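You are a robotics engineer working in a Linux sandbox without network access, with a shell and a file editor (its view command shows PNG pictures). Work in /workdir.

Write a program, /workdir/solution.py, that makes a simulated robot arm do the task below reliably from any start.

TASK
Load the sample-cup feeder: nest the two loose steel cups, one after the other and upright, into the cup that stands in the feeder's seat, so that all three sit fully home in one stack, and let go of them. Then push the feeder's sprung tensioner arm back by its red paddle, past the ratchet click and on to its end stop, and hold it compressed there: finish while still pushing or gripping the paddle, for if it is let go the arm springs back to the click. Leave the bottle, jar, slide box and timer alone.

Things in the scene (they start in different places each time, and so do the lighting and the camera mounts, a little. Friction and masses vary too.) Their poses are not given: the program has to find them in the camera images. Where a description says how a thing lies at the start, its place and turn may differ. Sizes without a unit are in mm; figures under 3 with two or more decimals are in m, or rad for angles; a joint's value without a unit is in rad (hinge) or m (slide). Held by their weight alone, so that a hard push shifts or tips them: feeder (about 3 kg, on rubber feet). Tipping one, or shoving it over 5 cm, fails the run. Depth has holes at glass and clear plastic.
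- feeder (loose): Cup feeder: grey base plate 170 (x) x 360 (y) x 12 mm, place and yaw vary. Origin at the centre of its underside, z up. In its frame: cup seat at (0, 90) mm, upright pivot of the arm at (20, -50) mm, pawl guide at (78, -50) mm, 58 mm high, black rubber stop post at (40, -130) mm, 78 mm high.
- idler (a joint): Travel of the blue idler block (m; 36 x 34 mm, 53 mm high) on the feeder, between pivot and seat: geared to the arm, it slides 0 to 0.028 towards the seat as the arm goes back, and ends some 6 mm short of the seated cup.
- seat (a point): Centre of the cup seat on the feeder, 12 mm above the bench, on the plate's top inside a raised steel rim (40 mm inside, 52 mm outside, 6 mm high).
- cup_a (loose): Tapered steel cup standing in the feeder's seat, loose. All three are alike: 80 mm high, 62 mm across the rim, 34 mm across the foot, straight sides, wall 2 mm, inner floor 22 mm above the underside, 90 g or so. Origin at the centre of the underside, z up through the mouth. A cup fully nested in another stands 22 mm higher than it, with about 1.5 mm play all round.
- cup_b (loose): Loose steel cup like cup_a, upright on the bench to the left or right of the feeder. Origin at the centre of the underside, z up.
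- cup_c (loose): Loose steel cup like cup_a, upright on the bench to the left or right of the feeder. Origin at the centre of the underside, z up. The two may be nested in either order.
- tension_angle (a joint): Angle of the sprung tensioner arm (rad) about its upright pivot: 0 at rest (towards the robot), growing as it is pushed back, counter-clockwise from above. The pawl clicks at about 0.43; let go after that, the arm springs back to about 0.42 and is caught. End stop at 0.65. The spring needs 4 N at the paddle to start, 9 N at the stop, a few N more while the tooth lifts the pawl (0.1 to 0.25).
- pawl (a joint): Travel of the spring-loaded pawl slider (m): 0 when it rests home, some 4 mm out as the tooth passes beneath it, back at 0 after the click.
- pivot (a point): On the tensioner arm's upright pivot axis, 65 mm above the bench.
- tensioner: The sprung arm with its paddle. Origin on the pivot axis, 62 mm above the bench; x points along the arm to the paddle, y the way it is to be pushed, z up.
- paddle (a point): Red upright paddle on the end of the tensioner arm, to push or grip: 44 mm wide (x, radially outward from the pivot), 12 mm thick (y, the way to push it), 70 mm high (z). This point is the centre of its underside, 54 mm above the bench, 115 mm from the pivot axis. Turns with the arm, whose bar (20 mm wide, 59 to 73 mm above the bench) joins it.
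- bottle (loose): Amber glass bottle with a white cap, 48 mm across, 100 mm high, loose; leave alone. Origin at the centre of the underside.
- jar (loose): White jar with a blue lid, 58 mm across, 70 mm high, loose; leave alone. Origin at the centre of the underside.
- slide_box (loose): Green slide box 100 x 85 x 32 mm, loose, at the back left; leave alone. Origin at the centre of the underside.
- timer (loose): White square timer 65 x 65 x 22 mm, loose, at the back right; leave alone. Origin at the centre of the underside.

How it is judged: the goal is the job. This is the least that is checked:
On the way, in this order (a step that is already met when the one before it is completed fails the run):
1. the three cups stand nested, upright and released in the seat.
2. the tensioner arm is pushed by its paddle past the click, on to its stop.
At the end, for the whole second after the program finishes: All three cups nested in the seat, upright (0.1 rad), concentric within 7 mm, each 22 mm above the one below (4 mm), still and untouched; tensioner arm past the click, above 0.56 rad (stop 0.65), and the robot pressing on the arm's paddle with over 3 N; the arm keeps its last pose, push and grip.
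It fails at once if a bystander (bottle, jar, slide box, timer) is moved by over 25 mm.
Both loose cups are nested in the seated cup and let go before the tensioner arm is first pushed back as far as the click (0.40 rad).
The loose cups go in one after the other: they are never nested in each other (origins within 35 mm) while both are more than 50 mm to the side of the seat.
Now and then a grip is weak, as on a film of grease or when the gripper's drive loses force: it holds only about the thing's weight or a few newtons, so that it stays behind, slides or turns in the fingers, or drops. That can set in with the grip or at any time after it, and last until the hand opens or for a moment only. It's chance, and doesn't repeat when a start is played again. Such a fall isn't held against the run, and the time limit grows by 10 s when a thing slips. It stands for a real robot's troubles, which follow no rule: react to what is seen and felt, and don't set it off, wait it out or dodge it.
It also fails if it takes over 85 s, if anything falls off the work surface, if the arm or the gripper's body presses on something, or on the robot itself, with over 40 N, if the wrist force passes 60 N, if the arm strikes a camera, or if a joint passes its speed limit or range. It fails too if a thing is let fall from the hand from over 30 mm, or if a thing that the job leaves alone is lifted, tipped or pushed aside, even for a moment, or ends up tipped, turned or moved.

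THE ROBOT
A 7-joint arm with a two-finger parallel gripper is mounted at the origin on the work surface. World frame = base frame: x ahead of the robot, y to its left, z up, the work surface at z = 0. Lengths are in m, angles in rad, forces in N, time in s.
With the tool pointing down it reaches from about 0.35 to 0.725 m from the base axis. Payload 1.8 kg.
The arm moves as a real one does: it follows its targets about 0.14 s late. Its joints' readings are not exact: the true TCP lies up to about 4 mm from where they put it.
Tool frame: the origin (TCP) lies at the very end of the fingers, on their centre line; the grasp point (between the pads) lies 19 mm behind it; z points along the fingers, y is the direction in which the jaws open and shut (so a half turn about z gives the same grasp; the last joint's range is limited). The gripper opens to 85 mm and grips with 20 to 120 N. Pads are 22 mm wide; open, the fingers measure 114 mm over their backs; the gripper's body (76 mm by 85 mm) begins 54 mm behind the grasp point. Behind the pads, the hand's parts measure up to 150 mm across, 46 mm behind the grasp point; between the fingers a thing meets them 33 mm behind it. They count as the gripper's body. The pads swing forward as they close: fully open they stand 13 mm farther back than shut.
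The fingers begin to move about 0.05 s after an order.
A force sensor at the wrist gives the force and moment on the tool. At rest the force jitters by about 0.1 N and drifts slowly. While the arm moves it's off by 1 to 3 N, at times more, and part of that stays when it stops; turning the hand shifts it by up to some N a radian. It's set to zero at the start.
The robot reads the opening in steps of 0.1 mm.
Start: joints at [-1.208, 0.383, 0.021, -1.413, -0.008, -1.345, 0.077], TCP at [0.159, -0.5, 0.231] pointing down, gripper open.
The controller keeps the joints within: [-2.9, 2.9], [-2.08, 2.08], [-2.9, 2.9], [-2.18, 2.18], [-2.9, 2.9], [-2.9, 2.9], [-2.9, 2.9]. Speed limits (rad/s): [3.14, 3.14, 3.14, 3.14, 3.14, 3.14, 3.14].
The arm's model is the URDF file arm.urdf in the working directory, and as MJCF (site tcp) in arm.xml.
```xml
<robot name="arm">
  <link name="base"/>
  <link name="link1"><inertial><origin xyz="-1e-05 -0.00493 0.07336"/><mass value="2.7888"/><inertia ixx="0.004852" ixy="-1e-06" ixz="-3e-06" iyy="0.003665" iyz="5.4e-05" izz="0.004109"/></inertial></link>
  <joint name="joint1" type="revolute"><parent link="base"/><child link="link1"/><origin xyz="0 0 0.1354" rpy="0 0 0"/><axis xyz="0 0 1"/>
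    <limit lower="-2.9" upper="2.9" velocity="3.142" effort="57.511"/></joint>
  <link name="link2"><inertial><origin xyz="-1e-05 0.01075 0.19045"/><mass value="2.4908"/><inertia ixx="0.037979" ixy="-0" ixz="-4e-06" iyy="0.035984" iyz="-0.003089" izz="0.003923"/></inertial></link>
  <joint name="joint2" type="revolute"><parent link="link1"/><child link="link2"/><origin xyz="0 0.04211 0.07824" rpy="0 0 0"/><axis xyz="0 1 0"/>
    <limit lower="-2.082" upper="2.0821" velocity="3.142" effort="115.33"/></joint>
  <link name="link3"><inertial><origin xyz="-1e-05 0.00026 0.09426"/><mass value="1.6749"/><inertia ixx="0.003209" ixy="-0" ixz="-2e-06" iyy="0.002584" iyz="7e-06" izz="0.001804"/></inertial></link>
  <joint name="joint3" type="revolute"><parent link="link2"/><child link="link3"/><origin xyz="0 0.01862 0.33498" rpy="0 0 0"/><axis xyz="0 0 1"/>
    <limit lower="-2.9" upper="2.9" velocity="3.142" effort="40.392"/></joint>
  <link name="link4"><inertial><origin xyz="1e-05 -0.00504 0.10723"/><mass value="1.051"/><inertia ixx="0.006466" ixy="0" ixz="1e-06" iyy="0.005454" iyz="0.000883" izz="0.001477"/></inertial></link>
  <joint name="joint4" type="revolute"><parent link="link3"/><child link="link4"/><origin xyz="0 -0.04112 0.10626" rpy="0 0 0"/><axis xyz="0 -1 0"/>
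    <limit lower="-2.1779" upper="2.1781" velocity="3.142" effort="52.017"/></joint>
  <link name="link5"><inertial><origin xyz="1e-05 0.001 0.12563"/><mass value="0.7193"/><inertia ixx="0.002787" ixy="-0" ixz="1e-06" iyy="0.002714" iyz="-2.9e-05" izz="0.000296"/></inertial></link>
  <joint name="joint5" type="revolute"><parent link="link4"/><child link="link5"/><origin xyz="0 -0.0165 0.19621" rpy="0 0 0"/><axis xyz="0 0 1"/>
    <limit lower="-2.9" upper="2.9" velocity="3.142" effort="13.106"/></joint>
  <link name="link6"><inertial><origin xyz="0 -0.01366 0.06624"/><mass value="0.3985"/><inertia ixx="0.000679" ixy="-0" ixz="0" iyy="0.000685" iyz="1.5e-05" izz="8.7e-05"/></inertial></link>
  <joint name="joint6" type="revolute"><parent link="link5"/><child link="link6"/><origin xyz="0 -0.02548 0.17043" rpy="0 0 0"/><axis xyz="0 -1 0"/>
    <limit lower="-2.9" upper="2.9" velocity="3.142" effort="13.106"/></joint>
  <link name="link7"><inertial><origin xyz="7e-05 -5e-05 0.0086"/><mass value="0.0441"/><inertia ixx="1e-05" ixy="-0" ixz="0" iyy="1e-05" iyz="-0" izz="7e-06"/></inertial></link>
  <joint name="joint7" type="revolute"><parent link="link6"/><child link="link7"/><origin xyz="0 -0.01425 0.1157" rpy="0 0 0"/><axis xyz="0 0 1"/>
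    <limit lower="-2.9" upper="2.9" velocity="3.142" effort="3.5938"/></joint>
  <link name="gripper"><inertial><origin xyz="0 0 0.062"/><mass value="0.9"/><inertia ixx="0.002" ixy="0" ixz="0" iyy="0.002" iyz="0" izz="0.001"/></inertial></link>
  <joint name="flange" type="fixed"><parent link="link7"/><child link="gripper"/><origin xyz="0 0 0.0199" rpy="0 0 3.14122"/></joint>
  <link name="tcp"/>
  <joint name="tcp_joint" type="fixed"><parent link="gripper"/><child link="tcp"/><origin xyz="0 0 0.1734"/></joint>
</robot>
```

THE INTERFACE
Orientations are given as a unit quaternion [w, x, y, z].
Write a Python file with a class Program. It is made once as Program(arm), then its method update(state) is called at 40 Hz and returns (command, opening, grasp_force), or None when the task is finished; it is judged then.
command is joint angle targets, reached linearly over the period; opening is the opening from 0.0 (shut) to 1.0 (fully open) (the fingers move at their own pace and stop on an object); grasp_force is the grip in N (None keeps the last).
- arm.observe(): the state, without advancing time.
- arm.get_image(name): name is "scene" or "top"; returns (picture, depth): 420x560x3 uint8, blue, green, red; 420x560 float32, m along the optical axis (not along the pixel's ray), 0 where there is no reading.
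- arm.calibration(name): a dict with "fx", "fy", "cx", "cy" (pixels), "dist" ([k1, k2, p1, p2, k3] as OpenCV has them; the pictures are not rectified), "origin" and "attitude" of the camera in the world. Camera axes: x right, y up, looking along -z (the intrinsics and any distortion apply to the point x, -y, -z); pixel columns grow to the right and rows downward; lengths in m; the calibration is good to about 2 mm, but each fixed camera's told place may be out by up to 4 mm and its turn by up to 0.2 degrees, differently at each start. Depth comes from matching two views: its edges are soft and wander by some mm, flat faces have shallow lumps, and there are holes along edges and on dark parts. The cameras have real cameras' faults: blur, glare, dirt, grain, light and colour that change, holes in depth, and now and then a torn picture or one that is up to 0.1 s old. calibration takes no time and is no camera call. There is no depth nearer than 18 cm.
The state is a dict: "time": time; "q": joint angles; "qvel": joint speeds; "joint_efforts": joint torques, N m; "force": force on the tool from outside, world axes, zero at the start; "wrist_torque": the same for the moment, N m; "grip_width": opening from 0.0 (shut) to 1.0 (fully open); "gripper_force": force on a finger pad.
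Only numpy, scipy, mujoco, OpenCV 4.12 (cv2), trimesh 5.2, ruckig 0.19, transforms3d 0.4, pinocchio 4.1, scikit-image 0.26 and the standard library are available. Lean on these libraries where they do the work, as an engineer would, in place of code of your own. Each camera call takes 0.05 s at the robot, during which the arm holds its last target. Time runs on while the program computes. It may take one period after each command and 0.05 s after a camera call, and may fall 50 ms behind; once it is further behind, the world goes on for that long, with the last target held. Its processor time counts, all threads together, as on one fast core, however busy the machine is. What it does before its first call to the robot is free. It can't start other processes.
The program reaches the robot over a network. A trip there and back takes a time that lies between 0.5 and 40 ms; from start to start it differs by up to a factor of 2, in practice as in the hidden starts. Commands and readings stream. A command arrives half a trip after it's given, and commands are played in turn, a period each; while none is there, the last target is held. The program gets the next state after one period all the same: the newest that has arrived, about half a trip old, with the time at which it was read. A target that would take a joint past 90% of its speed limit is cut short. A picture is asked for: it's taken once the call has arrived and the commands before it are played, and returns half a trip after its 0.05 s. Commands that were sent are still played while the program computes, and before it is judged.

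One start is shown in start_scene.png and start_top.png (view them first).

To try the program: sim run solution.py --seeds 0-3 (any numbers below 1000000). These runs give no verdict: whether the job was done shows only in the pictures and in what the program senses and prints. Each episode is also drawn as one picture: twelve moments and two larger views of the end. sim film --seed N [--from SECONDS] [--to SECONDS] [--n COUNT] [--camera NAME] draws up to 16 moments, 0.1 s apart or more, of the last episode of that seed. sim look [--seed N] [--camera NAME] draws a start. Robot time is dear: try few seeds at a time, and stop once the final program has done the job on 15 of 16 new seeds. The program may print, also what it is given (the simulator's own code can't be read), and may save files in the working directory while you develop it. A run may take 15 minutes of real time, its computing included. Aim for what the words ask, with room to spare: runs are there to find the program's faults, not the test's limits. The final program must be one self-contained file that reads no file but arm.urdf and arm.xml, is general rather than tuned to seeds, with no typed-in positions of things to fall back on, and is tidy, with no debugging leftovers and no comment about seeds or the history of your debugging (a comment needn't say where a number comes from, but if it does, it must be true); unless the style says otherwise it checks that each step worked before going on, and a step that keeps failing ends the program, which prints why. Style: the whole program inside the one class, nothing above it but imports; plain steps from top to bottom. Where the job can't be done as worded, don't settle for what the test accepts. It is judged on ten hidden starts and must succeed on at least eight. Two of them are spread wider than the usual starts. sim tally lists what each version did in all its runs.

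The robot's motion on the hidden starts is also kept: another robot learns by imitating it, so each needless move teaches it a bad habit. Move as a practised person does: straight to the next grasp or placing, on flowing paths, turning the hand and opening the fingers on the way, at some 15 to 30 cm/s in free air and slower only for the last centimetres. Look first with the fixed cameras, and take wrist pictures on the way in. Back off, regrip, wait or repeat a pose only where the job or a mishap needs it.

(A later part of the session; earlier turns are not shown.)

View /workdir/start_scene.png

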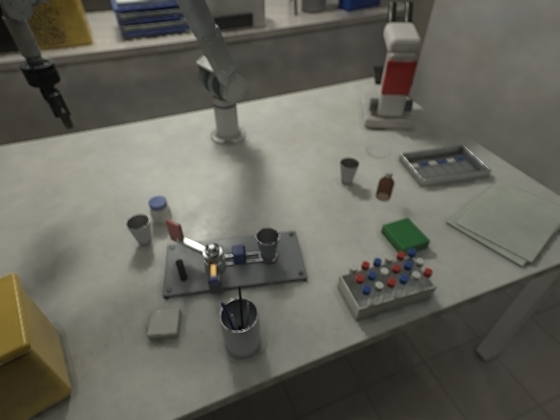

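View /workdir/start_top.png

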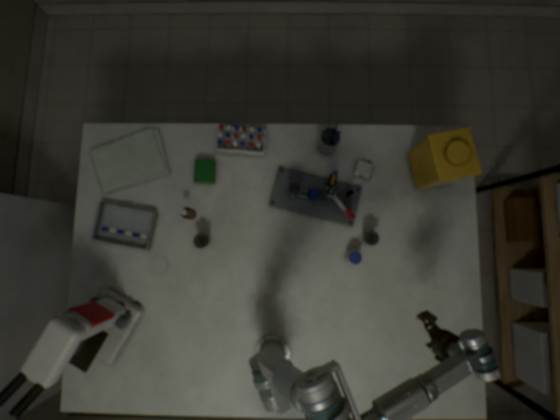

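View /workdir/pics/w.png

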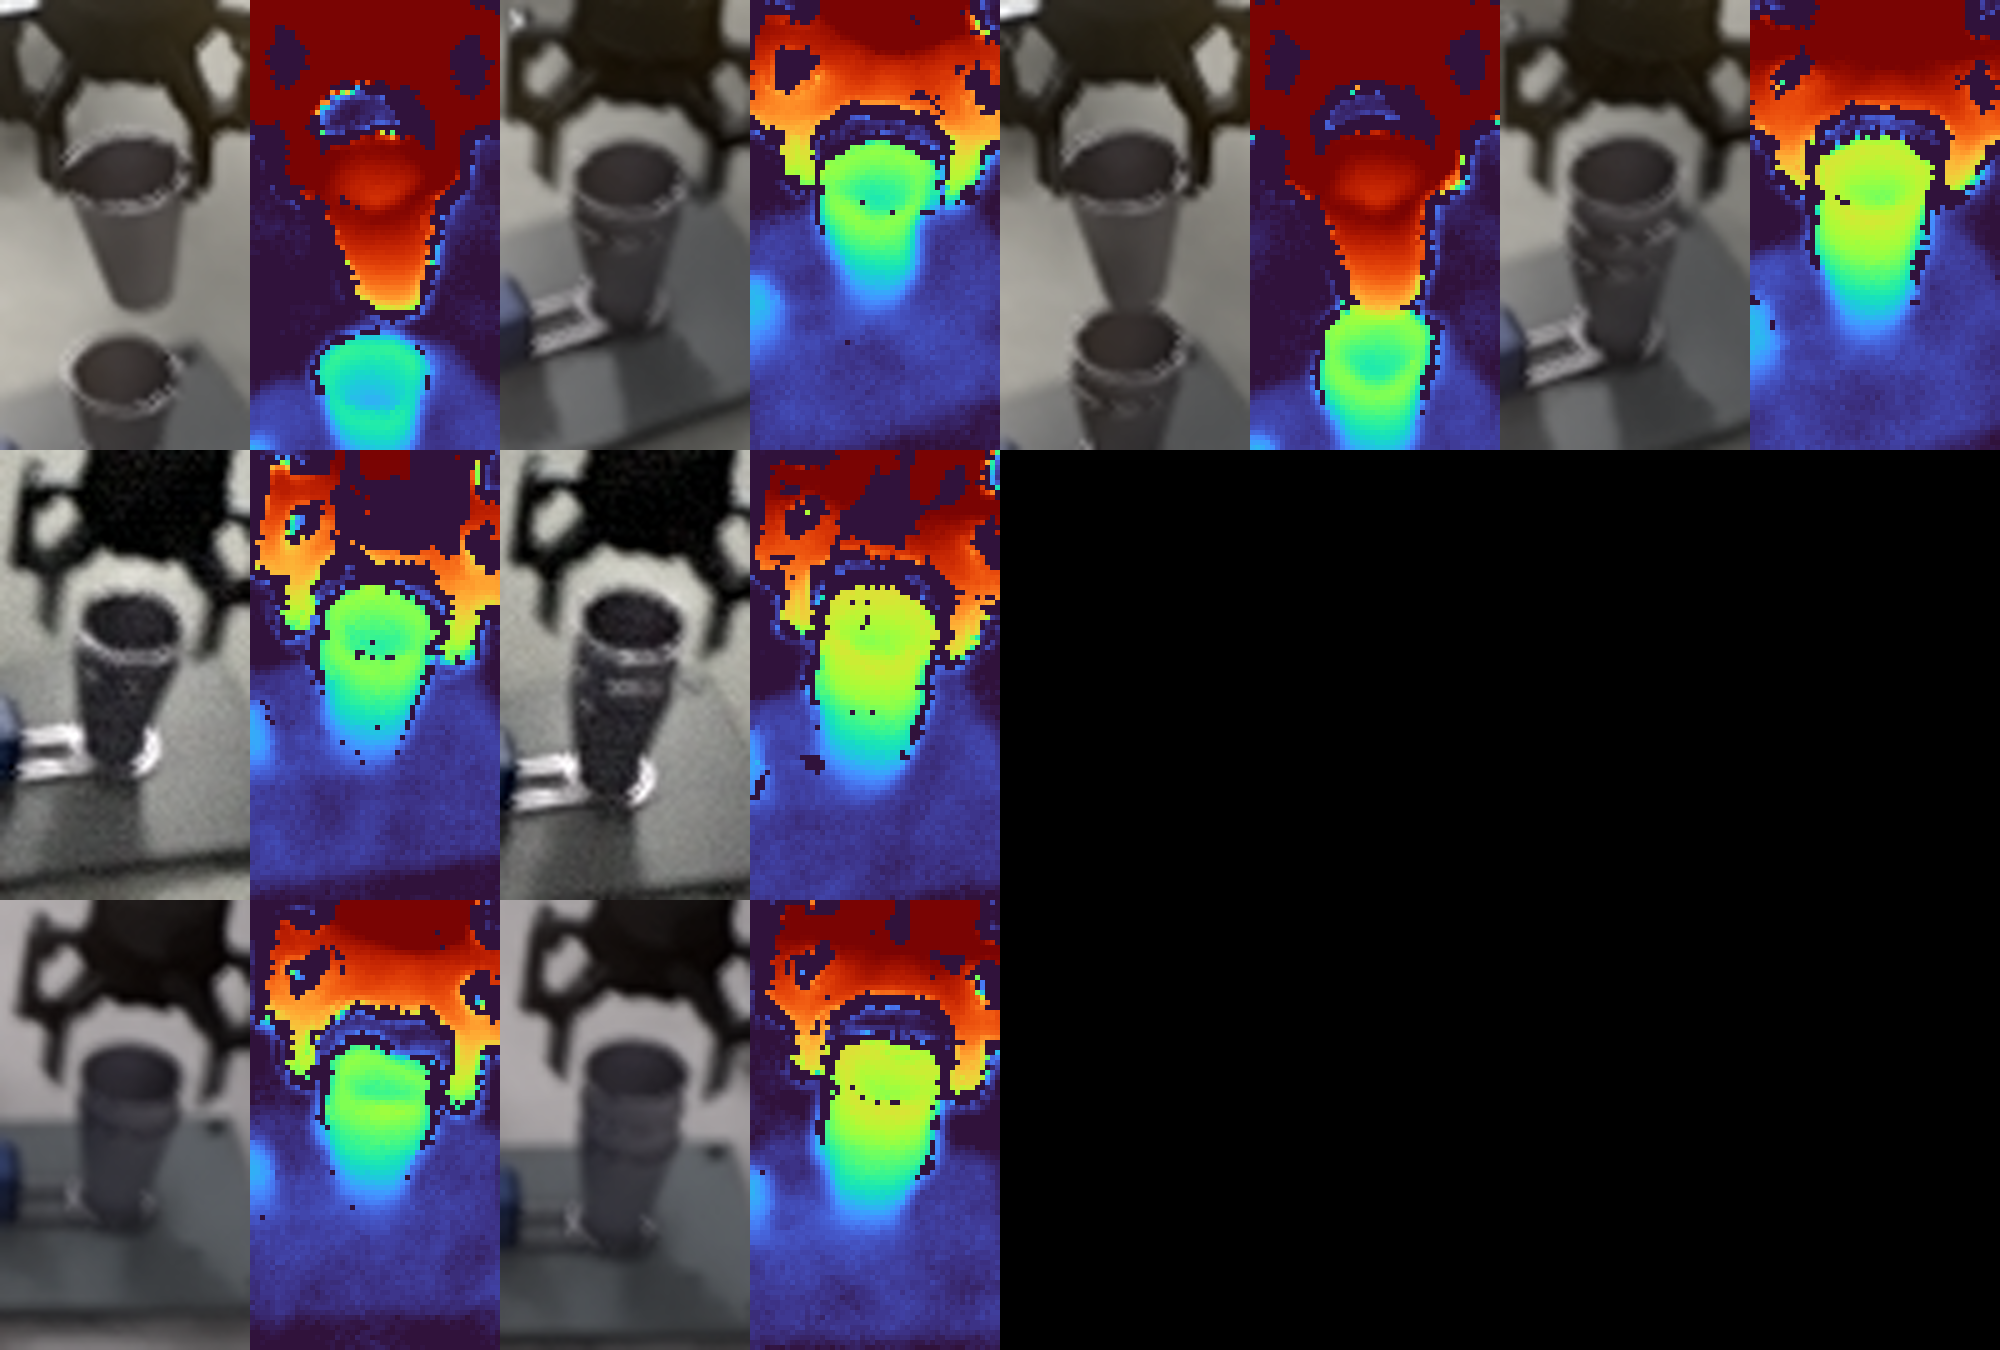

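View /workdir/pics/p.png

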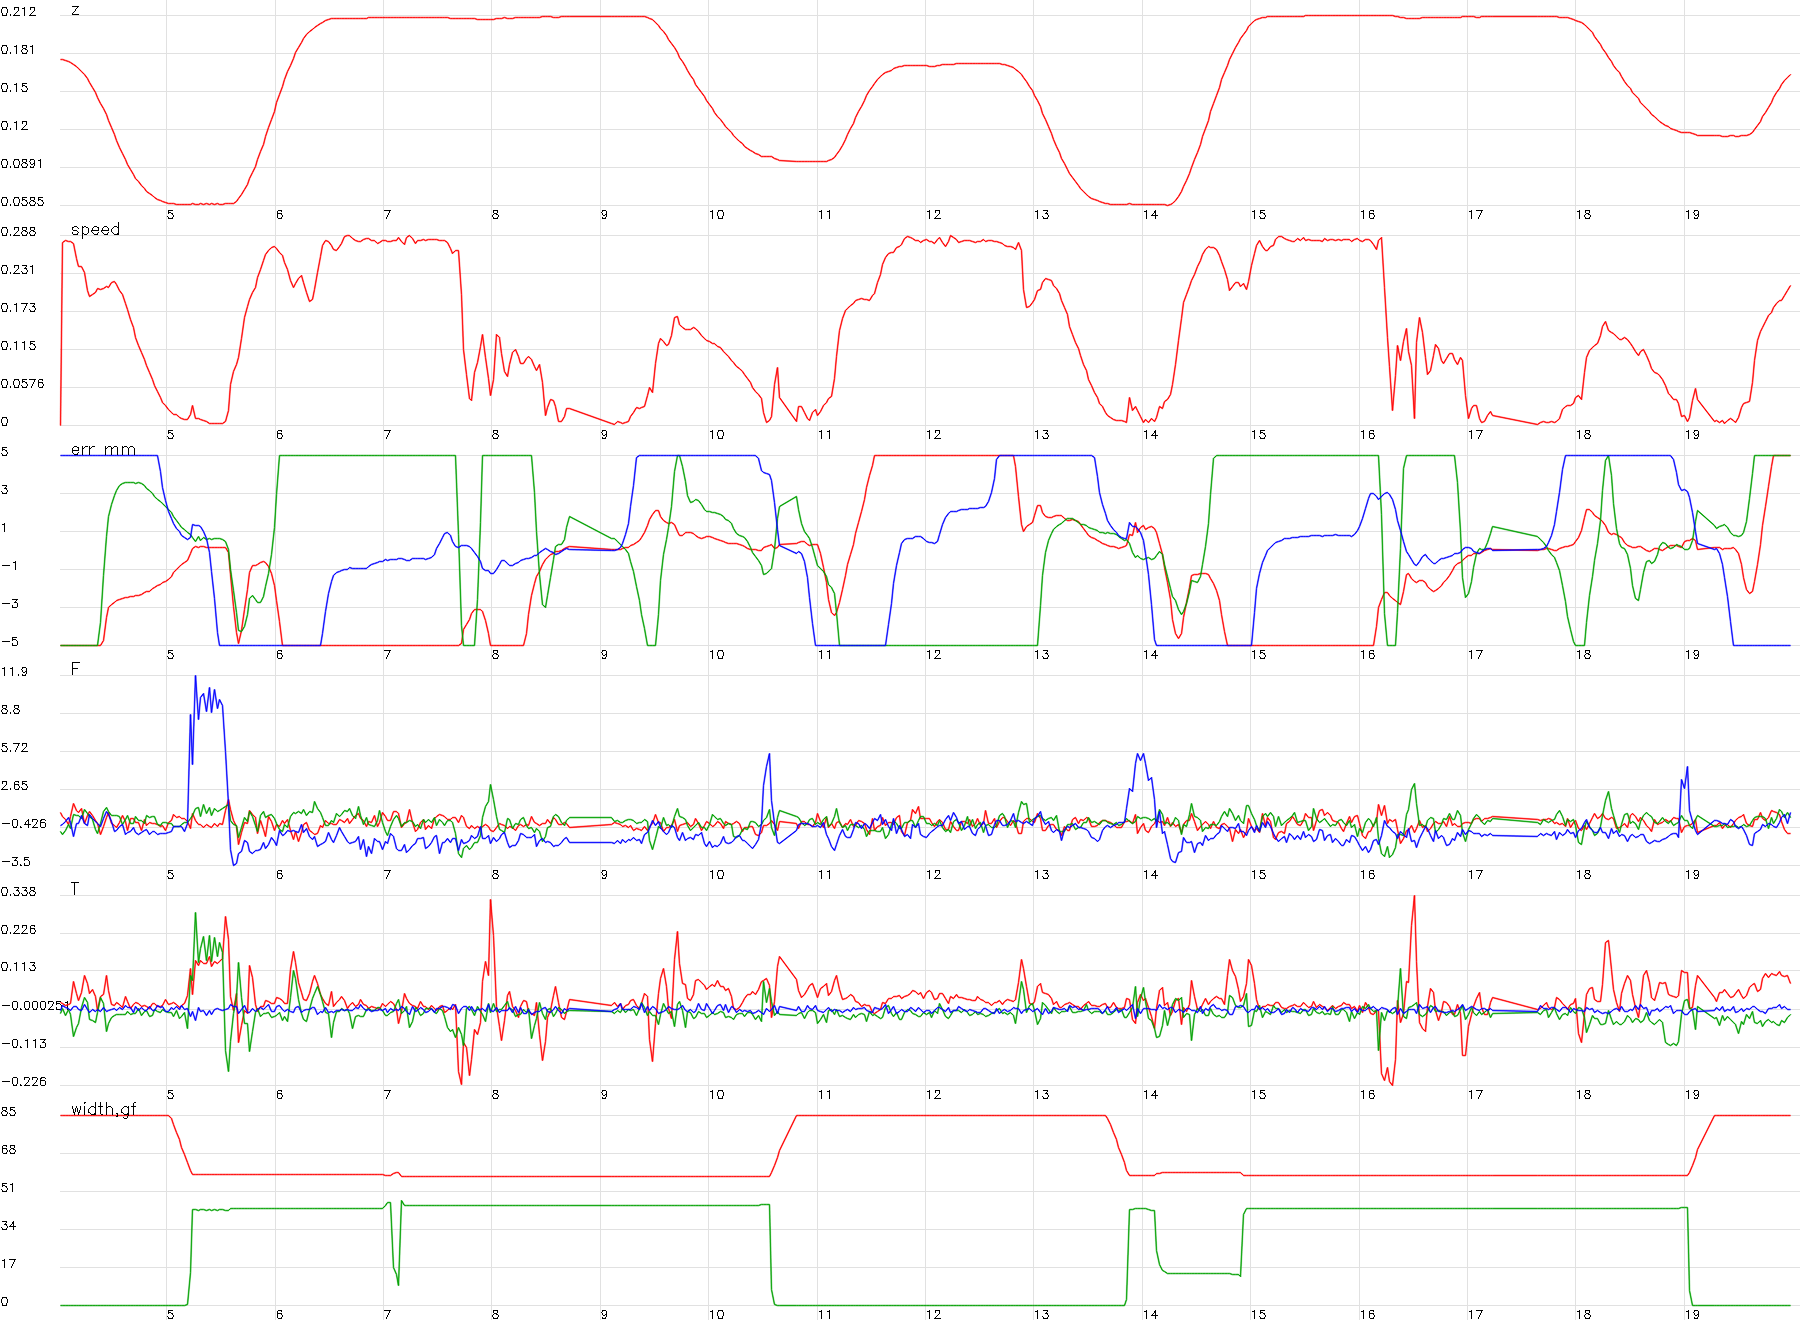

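```bash
cd /workdir; python - <<'E'
s=open('solution.py').read()
a=s.index('    def pick(self, cup)'); b=s.index('    # ---------------------------------------------------------------- choosing poses')
s=s[:a]+'''    def pick(self, cup):
        """Grip the cup across its rim."""
        foot, axis = self.last_cup = cup
        pos, rot = self.gripping_pose(cup)
        in_place = np.linalg.norm((pos - self.pos)[:2]) < 0.008 and (rot * self.rot.inv()).magnitude() < 0.4
        legs = self.hop(pos, rot, self.pos[2] if in_place else self.TRAVEL_HEIGHT)
        self.opening = 1.0
        yield from self.glide(legs + self.descent(pos, rot, legs[-1][0][2], [(0.03, self.FAST), (0, self.MEDIUM)]))
        self.opening = 0.0
        yield from self.wait(0.6, until=lambda: not self.grip_weak())
        yield from self.wait(0.05)
        if self.grip_weak() or not 0.045 < self.width() < 0.070:
            raise self.Mishap("no firm grip on the cup")
        self.held = rot.inv().apply([foot - pos, axis])
        self.held_width, self.held_known = self.width(), axis[2] > 0.99
        print("DBG grip", self.state["time"], self.width(), self.state["gripper_force"], rot.apply(self.UP).round(2))

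    def nest(self):
        """Carry the cup to the stack and lower it home, looking at it first if it may have shifted."""
        lift_off, height = self.pos, self.CARRY_HEIGHT

        def weak_at_lift_off():
            return self.grip_weak() and np.linalg.norm(self.pos - lift_off) < 0.04

        def needs_look():
            away = self.pos - pos
            return self.cup_may_have_shifted() and away[2] > 0.075 and np.linalg.norm(away[:2]) < 0.03

        def nearly_home():
            return np.linalg.norm(self.felt_pos() - pos) < 0.02

        def landed():
            return nearly_home() and self.force_change()[2] > 3.0

        for _ in range(5):
            pos, rot = self.nesting_pose()
            height = max(height, pos[2] + 0.085)
            legs = self.hop(pos, rot, height)
            legs += self.descent(pos, rot, height, [(0.065, 0.18), (0.012, self.MEDIUM), (-0.001, self.SLOW)])
            try:
                reason = yield from self.glide(legs, until=(self.cup_lost, weak_at_lift_off, needs_look, landed))
            except self.Mishap:
                reason, self.held_known = None, False
            print("DBG nest", self.state["time"], reason and reason.__name__, ((self.felt_pos() - pos) * 1000).round(1), self.force_change().round(1))
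            if reason is weak_at_lift_off:
                yield from self.set_down(lift_off)
                raise self.Mishap("the grip went weak at lift-off")
            if reason is needs_look:
                yield from self.inspect_held_cup()
                height = 0.0
            if self.cup_lost():
                raise self.Mishap("the cup slipped out of the fingers")
            if nearly_home():
                return
        raise self.GiveUp("the cup will not go into the stack")

    def set_down(self, pos):
        """Put a weakly held cup back where it was taken, unless it has stayed behind."""
        yield from self.wait(0.1, until=self.cup_lost)
        if not self.cup_lost():
            yield from self.glide([(pos, self.rot, self.MEDIUM)],
                                  until=(self.cup_lost, lambda: self.force_change()[2] > 4.0))

    def release(self):
        """Let go, and check while the fingers open that the cup sits fully home."""
        yield from self.wait(0.05)
        self.opening = 1.0
        yield from self.wait(0.15)
        if not self.stack_is(self.stacked + 1, self.look(("scene",), 2)):
            raise self.Mishap("the cup is not seen to sit fully home")
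        self.stacked += 1
        yield from self.wait(0.5, until=self.hand_open)

    def tension(self):
        """Sweep the paddle round with the edge of the shut fingers until the end stop is felt."""
        start = -0.17
        pos, rot = self.push_pose(start)
        flip = Rotation.from_euler("z", np.pi * ((rot * self.rot.inv()).magnitude() > np.pi / 2))

        def sweep(angles, speed):
            return [(pos, rot * flip, speed) for pos, rot in map(self.push_pose, angles)]

        legs = self.hop(pos, rot * flip, self.TRAVEL_HEIGHT) + sweep([start], 0.18)
        legs += sweep(np.linspace(start, 0.60, 12), 0.07) + sweep(np.linspace(0.60, 0.80, 5), self.CREEP)
        free_force, spring = np.median(self.forces, axis=0), []

        def push():
            return (free_force - self.state["force"]) @ self.push_pose(self.felt_arm_angle())[1].apply([1, 0, 0])

        def at_stop():
            """The push rises clearly above what the spring took after the click."""
            if np.linalg.norm((self.pos - self.seat)[:2]) > 0.06:
                self.opening = 0.0
            if self.pos[2] > self.PUSH_HEIGHT + 0.005 or self.felt_arm_angle() < 0.52:
                return False
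            spring.append(push())
            return self.felt_arm_angle() > 0.58 and np.mean(spring[-3:]) > np.median(spring[-30:]) + 1.5

        yield from self.glide(legs, until=(at_stop,), bump=20.0)
        yield from self.wait(0.3)
        angle = self.felt_arm_angle()
        print("DBG stop", self.state["time"], angle, push(), np.median(spring[-30:]))
        if push() < 6.0 or (push() < np.median(spring[-30:]) + 1.0 and angle < 0.70):
            yield from self.glide(sweep(np.linspace(angle, start, 12), self.MEDIUM), bump=30.0)
            raise self.Mishap("the tensioner's end stop was not felt")

    def take_stock(self):
        """After a mishap: open the hand, count the stack and find the loose cups once they lie still."""
        self.opening = 1.0
        yield from self.wait(0.6, until=self.hand_open)
        if self.cup_stayed_behind():
            return
        yield from self.glide([(np.r_[self.pos[:2], max(self.pos[2], self.TRAVEL_HEIGHT)], self.rot, self.FAST)],
                              bump=40.0)
        before = []
        for attempt in range(12):
            yield from self.wait(0.15)
            views = self.look(("top", "scene"), 3, ceiling=0.16)
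            self.heights = self.height_map(views)
            self.stacked = next((n for n in (3, 2, 1) if self.stack_is(n, views)), self.stacked)
            self.loose = self.find_stray_cups(views)
            print("DBG stock", self.state["time"], self.stacked, [np.r_[c].round(3) for c in self.loose])
            fallen = [foot for foot, axis in self.loose if axis[2] < 0.99]
            if len(self.loose) < 3 - self.stacked:
                if attempt > 0 and np.linalg.norm(self.pos - self.lookout[0]) > 0.01:
                    yield from self.glide(self.hop(*self.lookout, self.lookout[0][2]))
            elif all(any(np.linalg.norm(foot - old) < 0.006 for old in before) for foot in fallen):
                return
            before = fallen
        raise self.GiveUp("a cup cannot be found at rest")

'''+s[b:]
s=s.replace('''    def nesting_pose(self):''','''    def gripping_pose(self, cup):
        """The hand pose for gripping the rim: from above if the cup stands, leaning if it has fallen."""
        foot, axis = cup
        tilt = np.arccos(axis[2])
        if tilt < 0.3:
            turns = [(self.hand_down(self.stack_yaw + turn), 0.1 * abs(np.sin(turn))) for turn in self.TURNS]
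        else:
            yaw = np.arctan2(axis[1], axis[0])
            across = np.array([-np.sin(yaw), np.cos(yaw), 0.0])
            turns = [(Rotation.from_rotvec((tilt - slant) * across) * self.hand_down(yaw + flip), abs(slant - tilt / 2))
                     for slant in np.linspace(0.15, 1.2, 8) for flip in (0, np.pi)]
        rim = foot + self.CUP_HEIGHT * axis
        options = [(rim + rot.apply([0, 0, self.GRIP_DEPTH]), rot, cost) for rot, cost in turns]
        return self.choose_pose(options, cup, self.TRAVEL_HEIGHT)

    def nesting_pose(self):''')
s=s.replace("for turn in np.linspace(-np.pi, np.pi, 36, endpoint=False):","for turn in self.TURNS:")
s=s.replace("    INNER_REACH = 0.34\n","    INNER_REACH = 0.34\n    TURNS = np.radians(np.arange(-180, 180, 10))\n")
s=s.replace("self.choose_pose(options, self.seat, self.CARRY_HEIGHT)","self.choose_pose(options, (self.seat, self.UP), self.CARRY_HEIGHT)")
s=s.replace('''    def choose_pose(self, options, target, height):
        """Of the (pos, rot, cost) options, the best one that is clear of other things and can be reached."""
        cells = np.argwhere(self.heights > 0.02)
        tops = np.c_[self.MAP_CORNER + (cells + 0.5) * self.MAP_CELL, self.heights[tuple(cells.T)]]
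        distance = np.linalg.norm((tops - target)[:, :2], axis=1)
        tops = tops[(distance > 0.055) & (distance < 0.25)]
''','''    def choose_pose(self, options, cup, height):
        """Of the (pos, rot, cost) options, the best that can be reached and is clear of all but the cup."""
        cells = np.argwhere(self.heights > 0.018)
        tops = np.c_[self.cell_centres(cells), self.heights[tuple(cells.T)]]
        spine = cup[0] + np.outer([0.02, self.CUP_HEIGHT], cup[1])
        distance = np.linalg.norm(tops[:, None, :2] - spine[:, :2], axis=2).min(axis=1)
        tops = tops[(distance > 0.048) & (distance < 0.25)]
''')
a=s.index('    def holding(self)'); b=s.index('    # ---------------------------------------------------------------- moving')
s=s[:a]+'''    def width(self):
        return self.state["grip_width"] * self.STROKE

    def hand_open(self):
        return self.state["grip_width"] > 0.9

    def grip_weak(self):
        return self.state["gripper_force"] < self.GRIP_FORCE / 2

    def cup_lost(self):
        return self.width() < self.held_width - 0.005

    def cup_may_have_shifted(self):
        """Whether the grip has been felt to give since the cup's pose in it was last known."""
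        if abs(self.width() - self.held_width) > 0.0007:
            self.held_known = False
        return not self.held_known

    def felt_arm_angle(self):
        """The tensioner's angle, if the fingers are against its paddle."""
        x, y, _ = Rotation.from_euler("z", -self.feeder[2] - self.ARM_REST).apply(
            self.felt_pos() - self.on_feeder(self.PIVOT))
        return np.arctan2(y, x) + np.arctan2(self.PUSH_OFFSET, self.PADDLE_RADIUS)

'''+s[b:]
s=s.replace('''    def plan(self, legs):''','''    def descent(self, pos, rot, height, stages):
        """Legs straight down from the height towards pos, in stages of (gap still left, speed)."""
        return [(pos + gap * self.UP, rot, speed) for gap, speed in stages if gap == 0 or pos[2] + gap < height]

    def plan(self, legs):''')
a=s.index('    def glide(self'); b=s.index('    def wait(self')
s=s[:a]+'''    def glide(self, legs, until=(), bump=10.0):
        """Follow the legs, but brake once one of the tests in until holds, and return that test.

        A sudden force stops the hand where it is, as a mishap.
        """
        track = self.plan(legs)
        curve = make_interp_spline(np.arange(len(track)), track, k=1)
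        tick, rate, reason = 0.0, 1.0, None
        while tick < len(track) - 1 and rate > 0:
            tick = min(tick + rate, len(track) - 1)
            row = curve(tick)
            yield self.aim(row[:3], Rotation.from_quat(row[3:]))
            if tick * self.PERIOD > 0.4 and np.linalg.norm(self.force_change()) > bump:
                yield self.aim((self.pos + 3 * self.felt_pos()) / 4, self.rot)
                raise self.Mishap("the hand met something")
            reason = reason or next((test for test in until if test()), None)
            if reason:
                speed = np.linalg.norm(curve(tick, 1)[:3]) / self.PERIOD
                rate -= self.BRAKING * self.PERIOD / max(speed, 1e-6)
        return reason

'''+s[b:]
s=s.replace("    BLEND_TIME = 0.55\n","    BLEND_TIME = 0.55\n    BRAKING = 1.3\n")
s=s.replace("abs(foot - home)[2] < 0.006 and np.linalg.norm(foot - home) < 0.012","abs(foot - home)[2] < 0.008 and np.linalg.norm(foot - home) < 0.014")
s=s.replace('''        yield from self.wait(0.3)
        if not self.holding():
            raise self.Mishap("the cup slipped out of the fingers")
''','''        yield from self.wait(0.25, until=self.cup_lost)
        if self.cup_lost():
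            return
''')
s=s.replace('''        self.grip_width, self.grip_sure = self.state["grip_width"], True''','''        self.held_width, self.held_known = self.width(), True''')
s=s.replace('''    def inspect_held_cup(self):''','''    def cup_stayed_behind(self):
        """Whether the cup last gripped still stands under the hand; if so it is listed as loose again."""
        old_foot, _ = self.last_cup
        if np.linalg.norm((self.pos - old_foot)[:2]) > 0.03 or old_foot[2] != 0:
            return False
        self.put_stack(self.stacked)
        foot, wrong = self.fit_standing_cup(self.look(("scene",), 2), 2, old_foot)
        print("DBG behind", ((foot - old_foot) * 1000).round(1), wrong)
        if wrong < self.GOOD_FIT:
            self.loose.append((foot, self.UP))
        return wrong < self.GOOD_FIT

    def inspect_held_cup(self):''')
s=s.replace('''        self.loose.sort(key=lambda cup: np.linalg.norm(cup[0] - self.seat) - np.linalg.norm(cup[0] - self.pos))''','''        self.loose.sort(key=lambda cup: np.linalg.norm(cup[0] - self.seat) - np.linalg.norm(cup[0] - self.pos))''')
open('solution.py','w').write(s)
E
cat > dev/drop.py <<'E'


_P0 = Program
class Program(_P0):
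    # development only: lets go of the first cup part-way through the carry
    dropped = 0
    def update(s, st):
        r = super().update(st)
        if r is None: return r
        if s.dropped == 0 and st['gripper_force'] > 20 and s.pos[2] > .2:
            s.t0 = getattr(s, 't0', st['time'])
            if st['time'] > s.t0 + 0.1 + (s.feeder[0]*1e4 % 1)*0.7: s.dropped = 1; print('INJECT', st['time'], s.pos.round(3))
        if 0 < s.dropped < 5:
            s.dropped += 1
            return r[0], 0.85, r[2]
        return r
E
dev/run.sh 6-9 dev/drop.py | grep -v "DBG align"
```

```text
seed 6: ran (30.42 s, 3.17 s of it while the program computed)
  peaks (forces smoothed over 0.04 s; joint_speed as a share of its limit): {'wrist_N': 13.42, 'joint_speed': 0.5}
  printed:
    DBG [ 0.6365  0.0766 -0.0985] [0.6453 0.1662 0.012 ] [array([0.3814, 0.4044, 0.    ]), array([0.542, 0.323, 0.   ])]
    DBG grip 5.45 0.05841311475409837 42.84500442445278 [-0. -0. -1.]
    INJECT 7.0 [0.539 0.262 0.21 ]
    DBG nest 7.475 cup_lost [-44.9  37.1 117.7] [ 1.4 -0.5 -0.2]
    Mishap at 7.5 s: the cup slipped out of the fingers.
    DBG stack 3 [ -1.4  -0.5 -20.8] 0.703
    DBG stack 2 [  1.3  -0.9 -20.8] 0.043
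    DBG stack 1 [ 0.7 -1.3  0.5] 0.032
    DBG stray [(array([ 0.531,  0.228,  0.012, -0.971,  0.076,  0.229]), np.float64(0.009)), (array([ 0.633,  0.172,  0.025,  0.138, -0.127,  0.982]), np.float64(0.432))]
    DBG stock 8.65 1 [array([0.542, 0.323, 0.   , 0.   , 0.   , 1.   ]), array([ 0.531,  0.228,  0.012, -0.971,  0.076,  0.229])]
    DBG stack 3 [ -1.1  -2.  -18.9] 0.843
    DBG stack 2 [  1.2  -0.8 -20.3] 0.076
    DBG stack 1 [ 0.  -1.  -0.1] 0.024
    DBG stray [(array([ 0.531,  0.23 ,  0.009, -0.956,  0.051,  0.287]), np.float64(0.002)), (array([ 0.635,  0.169,  0.025,  0.127, -0.077,  0.989]), np.float64(0.406))]
    DBG stock 10.4667 1 [array([0.541, 0.323, 0.   , 0.   , 0.   , 1.   ]), array([ 0.531,  0.23 ,  0.009, -0.956,  0.051,  0.287])]
    DBG grip 14.1917 0.05893466042154567 43.52608624845743 [-0. -0. -1.]
    DBG nest 16.8667 landed [ 0.7 -0.5  2.1] [-0.4  0.3  3.5]
    DBG stack 2 [-2.9 -1.6  1.8] 0.039
    DBG grip 19.7417 0.059065046838407506 43.07982532773167 [ 0.37 -0.02 -0.93]
    DBG nest 21.7417 needs_look [-30.6   4.4  80.7] [0.5 0.6 0.8]
    DBG held [[0.063, -0.0, 0.028], [-0.783, 0.0, -0.622]] [[0.065, 0.002, 0.01], [-0.916, -0.008, -0.401]] [np.float64(0.303), np.float64(0.45), np.float64(0.293)]
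    DBG nest 23.8417 landed [0.4 0.6 5.7] [-0.2  0.3  3. ]
    DBG stack 3 [-1.6  2.5  2.1] 0.235
    DBG stop 29.1167 0.6583778886028666 11.231845620162929 9.480193282098961
    Done: three cups nested, tensioner held on its stop.
    LOG /workdir/logs/221494_16864.pkl
seed 7: ran (26.61 s, 1.89 s of it while the program computed)
  peaks (forces smoothed over 0.04 s; joint_speed as a share of its limit): {'wrist_N': 13.93, 'joint_speed': 0.28}
  printed:
    DBG [ 0.6236 -0.0481 -0.2126] [0.6426 0.0398 0.012 ] [array([0.4502, 0.4492, 0.    ]), array([ 0.5193, -0.4464,  0.    ])]
    DBG grip 3.5333 0.058021955503512884 43.57552906614728 [-0. -0. -1.]
    INJECT 5.1583 [ 0.577 -0.221  0.21 ]
    DBG nest 5.6833 cup_lost [ -41.2 -164.   118.8] [1.2 1.9 0. ]
    Mishap at 5.7 s: the cup slipped out of the fingers.
    DBG stack 3 [  0.6   0.9 -22.3] 0.787
    DBG stack 2 [  0.3   0.8 -21.9] 0.0
    DBG stack 1 [ 0.4 -0.4  0.2] 0.014
    DBG stray [(array([ 0.594, -0.19 ,  0.013, -0.027,  0.01 ,  1.   ]), np.float64(0.002)), (array([ 0.628,  0.05 ,  0.037,  0.034, -0.084,  0.996]), np.float64(0.984))]
    DBG stock 6.9083 1 [array([0.452, 0.454, 0.   , 0.   , 0.   , 1.   ]), array([ 0.594, -0.19 ,  0.013, -0.027,  0.01 ,  1.   ])]
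    DBG grip 10.4167 0.05893466042154567 43.634445229545236 [-0. -0. -1.]
    DBG nest 13.1417 landed [0.1 0.3 2.9] [-0.5  0.1  5.4]
    DBG stack 2 [ 0.1 -1.3  2. ] 0.029
    DBG grip 16.7833 0.05854350117096019 42.88612710312009 [-0. -0. -1.]
    DBG nest 20.2333 landed [-0.8 -0.1  2.6] [-0.   1.3  4.4]
    DBG stack 3 [-3.2 -2.  -3.1] 0.012
    DBG stop 25.3 0.6671662705412084 10.8285027979188 8.94562611159035
    Done: three cups nested, tensioner held on its stop.
    LOG /workdir/logs/221487_16863.pkl
seed 8: stopped at 76.37 s: the program stopped with an error, or used up its computing time (76.37 s, 21.06 s of it while the program computed)
  peaks (forces smoothed over 0.04 s; joint_speed as a share of its limit): {'wrist_N': 9.56, 'joint_speed': 0.71}
  printed:
    Traceback (most recent call last):
      File "/workdir/dev/logged.py", line 783, in update
        if r is None: s.dump()
                      ~~~~~~^^
      File "/workdir/dev/logged.py", line 787, in dump
        _pk.dump(s.log,open(name,'wb'))
        ~~~~~~~~^^^^^^^^^^^^^^^^^^^^^^^
    OSError: [Errno 27] File too large
    DBG [0.5276 0.0034 0.2292] [0.5072 0.091  0.012 ] [array([0.3545, 0.3888, 0.    ]), array([ 0.4589, -0.3674,  0.    ])]
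    DBG grip 3.3333 0.058021955503512884 43.007149844197556 [-0. -0. -1.]
    INJECT 4.5833 [ 0.472 -0.24   0.21 ]
    DBG nest 5.1083 cup_lost [ -22.8 -234.1  118.9] [-0.1  3.2 -0.2]
    Mishap at 5.1 s: the cup slipped out of the fingers.
    DBG stack 3 [ -4.2   6.7 -47.9] 1.0
    DBG stack 2 [  0.5  -1.2 -19.7] 0.028
    DBG stack 1 [ 0.3 -1.4  1.8] 0.046
    DBG stray [(array([0.496, 0.086, 0.015, 0.156, 0.068, 0.985]), np.float64(0.024))]
    DBG stock 6.3333 1 [array([0.355, 0.389, 0.   , 0.   , 0.   , 1.   ]), array([0.496, 0.086, 0.015, 0.156, 0.068, 0.985])]
    DBG stack 3 [  0.3  -1.6 -42.4] 0.011
    DBG stack 2 [ -0.   -1.2 -20.6] 0.02
    DBG stack 1 [-0.1 -1.3  0.9] 0.013
    DBG stray [(array([0.498, 0.088, 0.016, 0.131, 0.027, 0.991]), np.float64(0.054))]
    DBG stock 7.6167 1 [array([0.355, 0.388, 0.   , 0.   , 0.   , 1.   ]), array([0.498, 0.088, 0.016, 0.131, 0.027, 0.991])]
    DBG grip 11.85 0.05815234192037472 42.93833320203703 [-0. -0. -1.]
    DBG nest 15.05 landed [ 0.4 -1.1  1.5] [-0.5  0.1  3.7]
    DBG stack 2 [-2.4 -1.   2.2] 0.036
    DBG grip 16.4167 0.059065046838407506 42.72443114547059 [-0. -0. -1.]
    DBG nest 18.4167 None [-0.1  0.1 -0.1] [ 0.3 -0.1 -0.1]
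    DBG stack 3 [ 4.2 -4.7 -4. ] 0.506
    Mishap at 18.6 s: the cup is not seen to sit fully home.
    DBG stack 3 [  1.1  -2.8 -18.7] 1.0
    DBG stack 2 [ -3.6  -3.2 -14.1] 1.0
    DBG stack 1 [-27.8   2.5 -15.8] 0.436
    DBG stray [(array([0.371, 0.084, 0.039, 0.983, 0.181, 0.041]), np.float64(0.072)), (array([ 0.467, -0.195,  0.013, -0.462,  0.863,  0.206]), np.float64(0.007)), (array([ 0.512,  0.099,  0.051, -0.122, -0.165,  0.979]), np.float64(1.0))]
    DBG stock 19.6667 2 [array([ 0.467, -0.195,  0.013, -0.462,  0.863,  0.206])]
    DBG stack 3 [  2.7  -3.1 -16.9] 1.0
    DBG stack 2 [ -3.7  -2.9 -14.6] 1.0
    DBG stack 1 [-27.7   1.9 -15.9] 0.457
    DBG stray [(array([ 0.433,  0.087,  0.041, -0.987,  0.078, -0.14 ]), np.float64(0.035)), (array([ 0.368,  0.083,  0.042,  0.979,  0.203, -0.019]), np.float64(0.087)), (array([ 0.467, -0.195,  0.015, -0.479,  0.86 ,  0.178]), np.float64(0.0)), (array([ 0.489,  0.116,  0.056,  0.288, -0.448,  0.846]), np.float64(1.0))]
    DBG stock 21.95 2 [array([ 0.467, -0.195,  0.015, -0.479,  0.86 ,  0.178])]
    DBG grip 27.25 0.059065046838407506 43.01579060359472 [ 0.09 -0.17 -0.98]
    DBG nest 29.325 needs_look [ -7.8 -35.3  77.6] [ 1.4  1.2 -1.8]
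    DBG held [[0.075, 0.0, 0.007], [-0.932, 0.0, -0.362]] [[0.064, -0.005, -0.026], [-0.959, 0.105, -0.264]] [np.float64(0.966), np.float64(1.0), np.float64(0.995)]
    DBG nest 31.3833 None [ 0.1  0.1 -0.2] [ 0.3 -0.1  0.1]
    DBG stack 3 [ 55.  -54.8  65.6] 0.998
    Mishap at 31.6 s: the cup is not seen to sit fully home.
    DBG stack 3 [ -9.2  -4.2 -65.9] 1.0
    DBG stack 2 [-13.9  -1.  -45.7] 1.0
    DBG stack 1 [-22.    2.4 -18.1] 0.713
    DBG stray [(array([0.518, 0.161, 0.025, 0.907, 0.363, 0.214]), np.float64(0.078)), (array([ 0.472,  0.108, -0.019,  0.365, -0.288,  0.885]), 1.0)]
    DBG stock 32.6333 2 [array([0.518, 0.161, 0.025, 0.907, 0.363, 0.214])]
    DBG stack 3 [-10.    5.4 -69. ] 1.0
    DBG stack 2 [ -5.6  -1.1 -45.7] 1.0
    DBG stack 1 [-28.3   4.6 -45.7] 1.0
    DBG stray [(array([0.429, 0.227, 0.01 , 0.047, 0.925, 0.378]), np.float64(0.141)), (array([ 0.426,  0.099, -0.012,  0.825, -0.173,  0.538]), 1.0)]
    DBG stock 34.15 2 [array([0.429, 0.227, 0.01 , 0.047, 0.925, 0.378])]
    DBG stack 3 [-11.3  -1.4 -77.7] 1.0
    DBG stack 2 [-11.3   1.  -57. ] 1.0
    DBG stack 1 [-21.1   2.7 -23.3] 0.696
    DBG stray [(array([ 0.42 ,  0.225,  0.016, -0.077,  0.983,  0.164]), np.float64(0.0)), (array([ 0.46 ,  0.137, -0.019,  0.601, -0.572,  0.558]), 1.0)]
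    DBG stock 35.75 2 [array([ 0.42 ,  0.225,  0.016, -0.077,  0.983,  0.164])]
    DBG stack 3 [ -5.4   1.8 -45.5] 1.0
    DBG stack 2 [ -7.3  -3.4 -49.3] 1.0
    DBG stack 1 [-23.7  -0.1 -35.9] 1.0
    DBG stray [(array([ 0.42 ,  0.225,  0.017, -0.065,  0.977,  0.205]), np.float64(0.0)), (array([ 0.462,  0.124, -0.012,  0.6  , -0.423,  0.679]), 1.0)]
    DBG stock 36.925 2 [array([ 0.42 ,  0.225,  0.017, -0.065,  0.977,  0.205])]
    DBG grip 40.9333 0.059065046838407506 42.946699142921716 [ 0.04 -0.58 -0.82]
    DBG nest 43.0333 needs_look [-13.9  27.1  89.2] [ 0.9  0.6 -1. ]
    DBG held [[0.055, -0.0, 0.037], [-0.682, 0.0, -0.732]] [[0.048, 0.002, 0.036], [-0.646, -0.053, -0.762]] [np.float64(0.14), np.float64(0.161), np.float64(0.448)]
    DBG nest 45.0917 None [ 0.1 -0.1 -0.1] [-0.3  0.1  0.1]
    DBG stack 3 [ 9.8 -9.7 48.3] 0.988
    Mishap at 45.3 s: the cup is not seen to sit fully home.
    DBG stack 3 [  0.5  -2.6 -22.3] 1.0
    DBG stack 2 [ -3.5  -3.5 -10.7] 1.0
    DBG stack 1 [-16.5  -1.9 -14.5] 0.594
    DBG stray [(array([ 0.474,  0.088,  0.012, -0.882,  0.094,  0.461]), np.float64(0.029)), (array([ 0.521,  0.09 ,  0.038,  0.945, -0.327,  0.018]), np.float64(0.006)), (array([ 0.494,  0.114,  0.052,  0.216, -0.429,  0.877]), np.float64(1.0))]
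    DBG stock 46.4083 2 [array([ 0.521,  0.09 ,  0.038,  0.945, -0.327,  0.018])]
    DBG stack 3 [ -4.7  -2.4 -27.3] 1.0
    DBG stack 2 [ -2.6  -3.4 -17.2] 1.0
    DBG stack 1 [-15.6  -3.7 -14.7] 0.606
    DBG stray [(array([ 0.467,  0.084,  0.009, -0.778,  0.137,  0.614]), np.float64(0.133)), (array([ 0.519,  0.086,  0.035,  0.96 , -0.274,  0.063]), np.float64(0.003)), (array([ 0.506,  0.102,  0.05 , -0.031, -0.256,  0.966]), np.float64(1.0))]
    DBG stock 49.2417 2 [array([ 0.519,  0.086,  0.035,  0.96 , -0.274,  0.063])]
    DBG grip 54.8333 0.059065046838407506 43.30110517563298 [-0.29  0.08 -0.95]
    DBG nest 57.45 needs_look [ 32.1 -22.2  81.5] [-0.1 -0.3  0.1]
    DBG held [[-0.075, 0.0, 0.007], [0.932, -0.0, -0.362]] [[-0.061, -0.004, -0.081], [0.929, 0.369, -0.043]] [np.float64(0.97), np.float64(0.892), np.float64(0.986)]
    DBG nest 59.9667 None [ 0.   0.2 -0. ] [ 0.   0.1 -0. ]
    DBG stack 3 [ -2.1 -10.1  34.7] 1.0
    Mishap at 60.2 s: the cup is not seen to sit fully home.
    DBG stack 3 [  5.    0.9 -72.9] 1.0
    DBG stack 2 [ 12.1  -0.2 -72.5] 1.0
    DBG stack 1 [ 12.6  -2.4 -49.4] 0.857
    DBG stray [(array([ 0.536,  0.083,  0.033,  0.95 , -0.297,  0.093]), np.float64(0.006)), (array([ 0.508,  0.138,  0.007,  0.223, -0.905,  0.361]), np.float64(0.239))]
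    DBG stock 61.1583 2 [array([ 0.536,  0.083,  0.033,  0.95 , -0.297,  0.093])]
    DBG stack 3 [ 12.1  -9.5 -84.7] 1.0
    DBG stack 2 [  9.6   2.  -76.5] 1.0
    DBG stack 1 [ 15.1  -1.7 -50.5] 0.962
    DBG stray [(array([ 0.536,  0.08 ,  0.03 ,  0.95 , -0.282,  0.132]), np.float64(0.019)), (array([ 0.502,  0.139, -0.007,  0.153, -0.798,  0.583]), 1.0)]
    DBG stock 63.3 2 [array([ 0.536,  0.08 ,  0.03 ,  0.95 , -0.282,  0.132])]
    DBG grip 67.85 0.059065046838407506 42.86588125338312 [-0.23  0.07 -0.97]
    DBG nest 70.475 needs_look [33.9 -4.3 83.8] [ 0.8 -1.2 -0.2]
    DBG held [[0.075, 0.0, 0.007], [-0.932, -0.0, -0.362]] [[0.063, 0.015, -0.005], [-0.952, -0.182, -0.246]] [np.float64(0.627), np.float64(0.675), np.float64(0.738)]
    DBG nest 73.1833 None [-0.1  0.2 -0.2] [-0.  -0.1 -0.2]
    DBG stack 3 [ 50.4 -30.7  73.9] 0.989
    Mishap at 73.4 s: the cup is not seen to sit fully home.
    DBG stack 3 [ -3.2   6.5 -84.1] 1.0
    DBG stack 2 [  8.9   4.9 -78.2] 1.0
    DBG stack 1 [ 17.    2.8 -46.7] 0.746
    DBG stray [(array([ 0.543,  0.071,  0.03 ,  0.944, -0.286,  0.163]), np.float64(0.012)), (array([ 0.439,  0.185, -0.005,  0.835, -0.523,  0.173]), np.float64(0.469))]
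    DBG stock 74.4333 2 [array([ 0.543,  0.071,  0.03 ,  0.944, -0.286,  0.163])]
    DBG stack 3 [  0.5  15.7 -76.6] 1.0
    DBG stack 2 [  6.8   6.4 -57.5] 1.0
    DBG stack 1 [ 16.2   6.7 -51.8] 0.733
    DBG stray [(array([ 0.542,  0.069,  0.028,  0.94 , -0.292,  0.175]), np.float64(0.009)), (array([ 0.545,  0.121, -0.028, -0.543, -0.522,  0.658]), 1.0)]
    DBG stock 76.025 2 [array([ 0.542,  0.069,  0.028,  0.94 , -0.292,  0.175])]
    Stopped at 76.0 s: too many mishaps.
    LOG /workdir/logs/221691_16866.pkl
seed 9: ran (29.5 s, 3.73 s of it while the program computed)
  peaks (forces smoothed over 0.04 s; joint_speed as a share of its limit): {'wrist_N': 14.36, 'joint_speed': 0.57}
  printed:
    DBG [ 0.6524 -0.0665  0.2258] [0.6323 0.0212 0.012 ] [array([ 0.3461, -0.2788,  0.    ]), array([ 0.5735, -0.3156,  0.    ])]
    DBG grip 3.3333 0.05867388758782202 41.64955833926797 [-0. -0. -1.]
    INJECT 4.5333 [ 0.425 -0.196  0.21 ]
    DBG nest 5.0333 cup_lost [-148.5 -154.2  117.2] [ 2.   1.  -0.5]
    Mishap at 5.0 s: the cup slipped out of the fingers.
    DBG stack 3 [  3.   -2.3 -50. ] 0.391
    DBG stack 2 [ -0.1  -0.8 -19.6] 0.048
    DBG stack 1 [-1.   0.7  1. ] 0.023
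    DBG stray [(array([ 0.198,  0.6  ,  0.058, -0.737, -0.539, -0.409]), np.float64(0.152)), (array([ 0.451, -0.169,  0.015, -0.271, -0.945,  0.182]), np.float64(0.0)), (array([0.629, 0.017, 0.014, 0.06 , 0.054, 0.997]), np.float64(0.022))]
    DBG stock 6.2333 1 [array([ 0.573, -0.316,  0.   ,  0.   ,  0.   ,  1.   ]), array([ 0.451, -0.169,  0.015, -0.271, -0.945,  0.182])]
    DBG stack 3 [ -0.    1.7 -34.8] 1.0
    DBG stack 2 [ -0.2  -1.2 -20.3] 0.043
    DBG stack 1 [-0.8  0.3  0.3] 0.023
    DBG stray [(array([ 0.451, -0.171,  0.013, -0.271, -0.937,  0.222]), np.float64(0.0)), (array([0.63 , 0.017, 0.014, 0.031, 0.052, 0.998]), np.float64(0.053))]
    DBG stock 8.6167 1 [array([ 0.573, -0.316,  0.   ,  0.   ,  0.   ,  1.   ]), array([ 0.451, -0.171,  0.013, -0.271, -0.937,  0.222])]
    DBG grip 12.625 0.05893466042154567 42.45407175156288 [ 0.16  0.54 -0.83]
    DBG nest 14.95 needs_look [-26.7 -21.2 108.9] [ 0.6  0.9 -0.5]
    DBG held [[-0.055, -0.0, 0.037], [0.682, 0.0, -0.732]] [[-0.053, 0.003, 0.041], [0.692, -0.009, -0.722]] [np.float64(0.096), np.float64(0.081), np.float64(0.07)]
    DBG nest 16.975 landed [ 1.5 -1.6  2.4] [-0.7 -0.7  3.9]
    DBG stack 2 [-0.8  3.5  0.8] 0.03
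    DBG grip 20.1917 0.05815234192037472 43.04483601328684 [-0. -0. -1.]
    DBG nest 23.3167 landed [0.2 0.5 1.5] [-0.1  0.7  3.3]
    DBG stack 3 [0.4 0.8 2.8] 0.019
    DBG stop 28.1917 0.6517827396361136 10.305536600241659 8.869620420637602
    Done: three cups nested, tensioner held on its stop.
    LOG /workdir/logs/221491_16868.pkl
seed 6 drawn, picture: /workdir/pics/film_22_6.png
seed 7 drawn, picture: /workdir/pics/film_22_7.png
seed 8 drawn, picture: /workdir/pics/film_22_8.png
seed 9 drawn, picture: /workdir/pics/film_22_9.png
4 run
```

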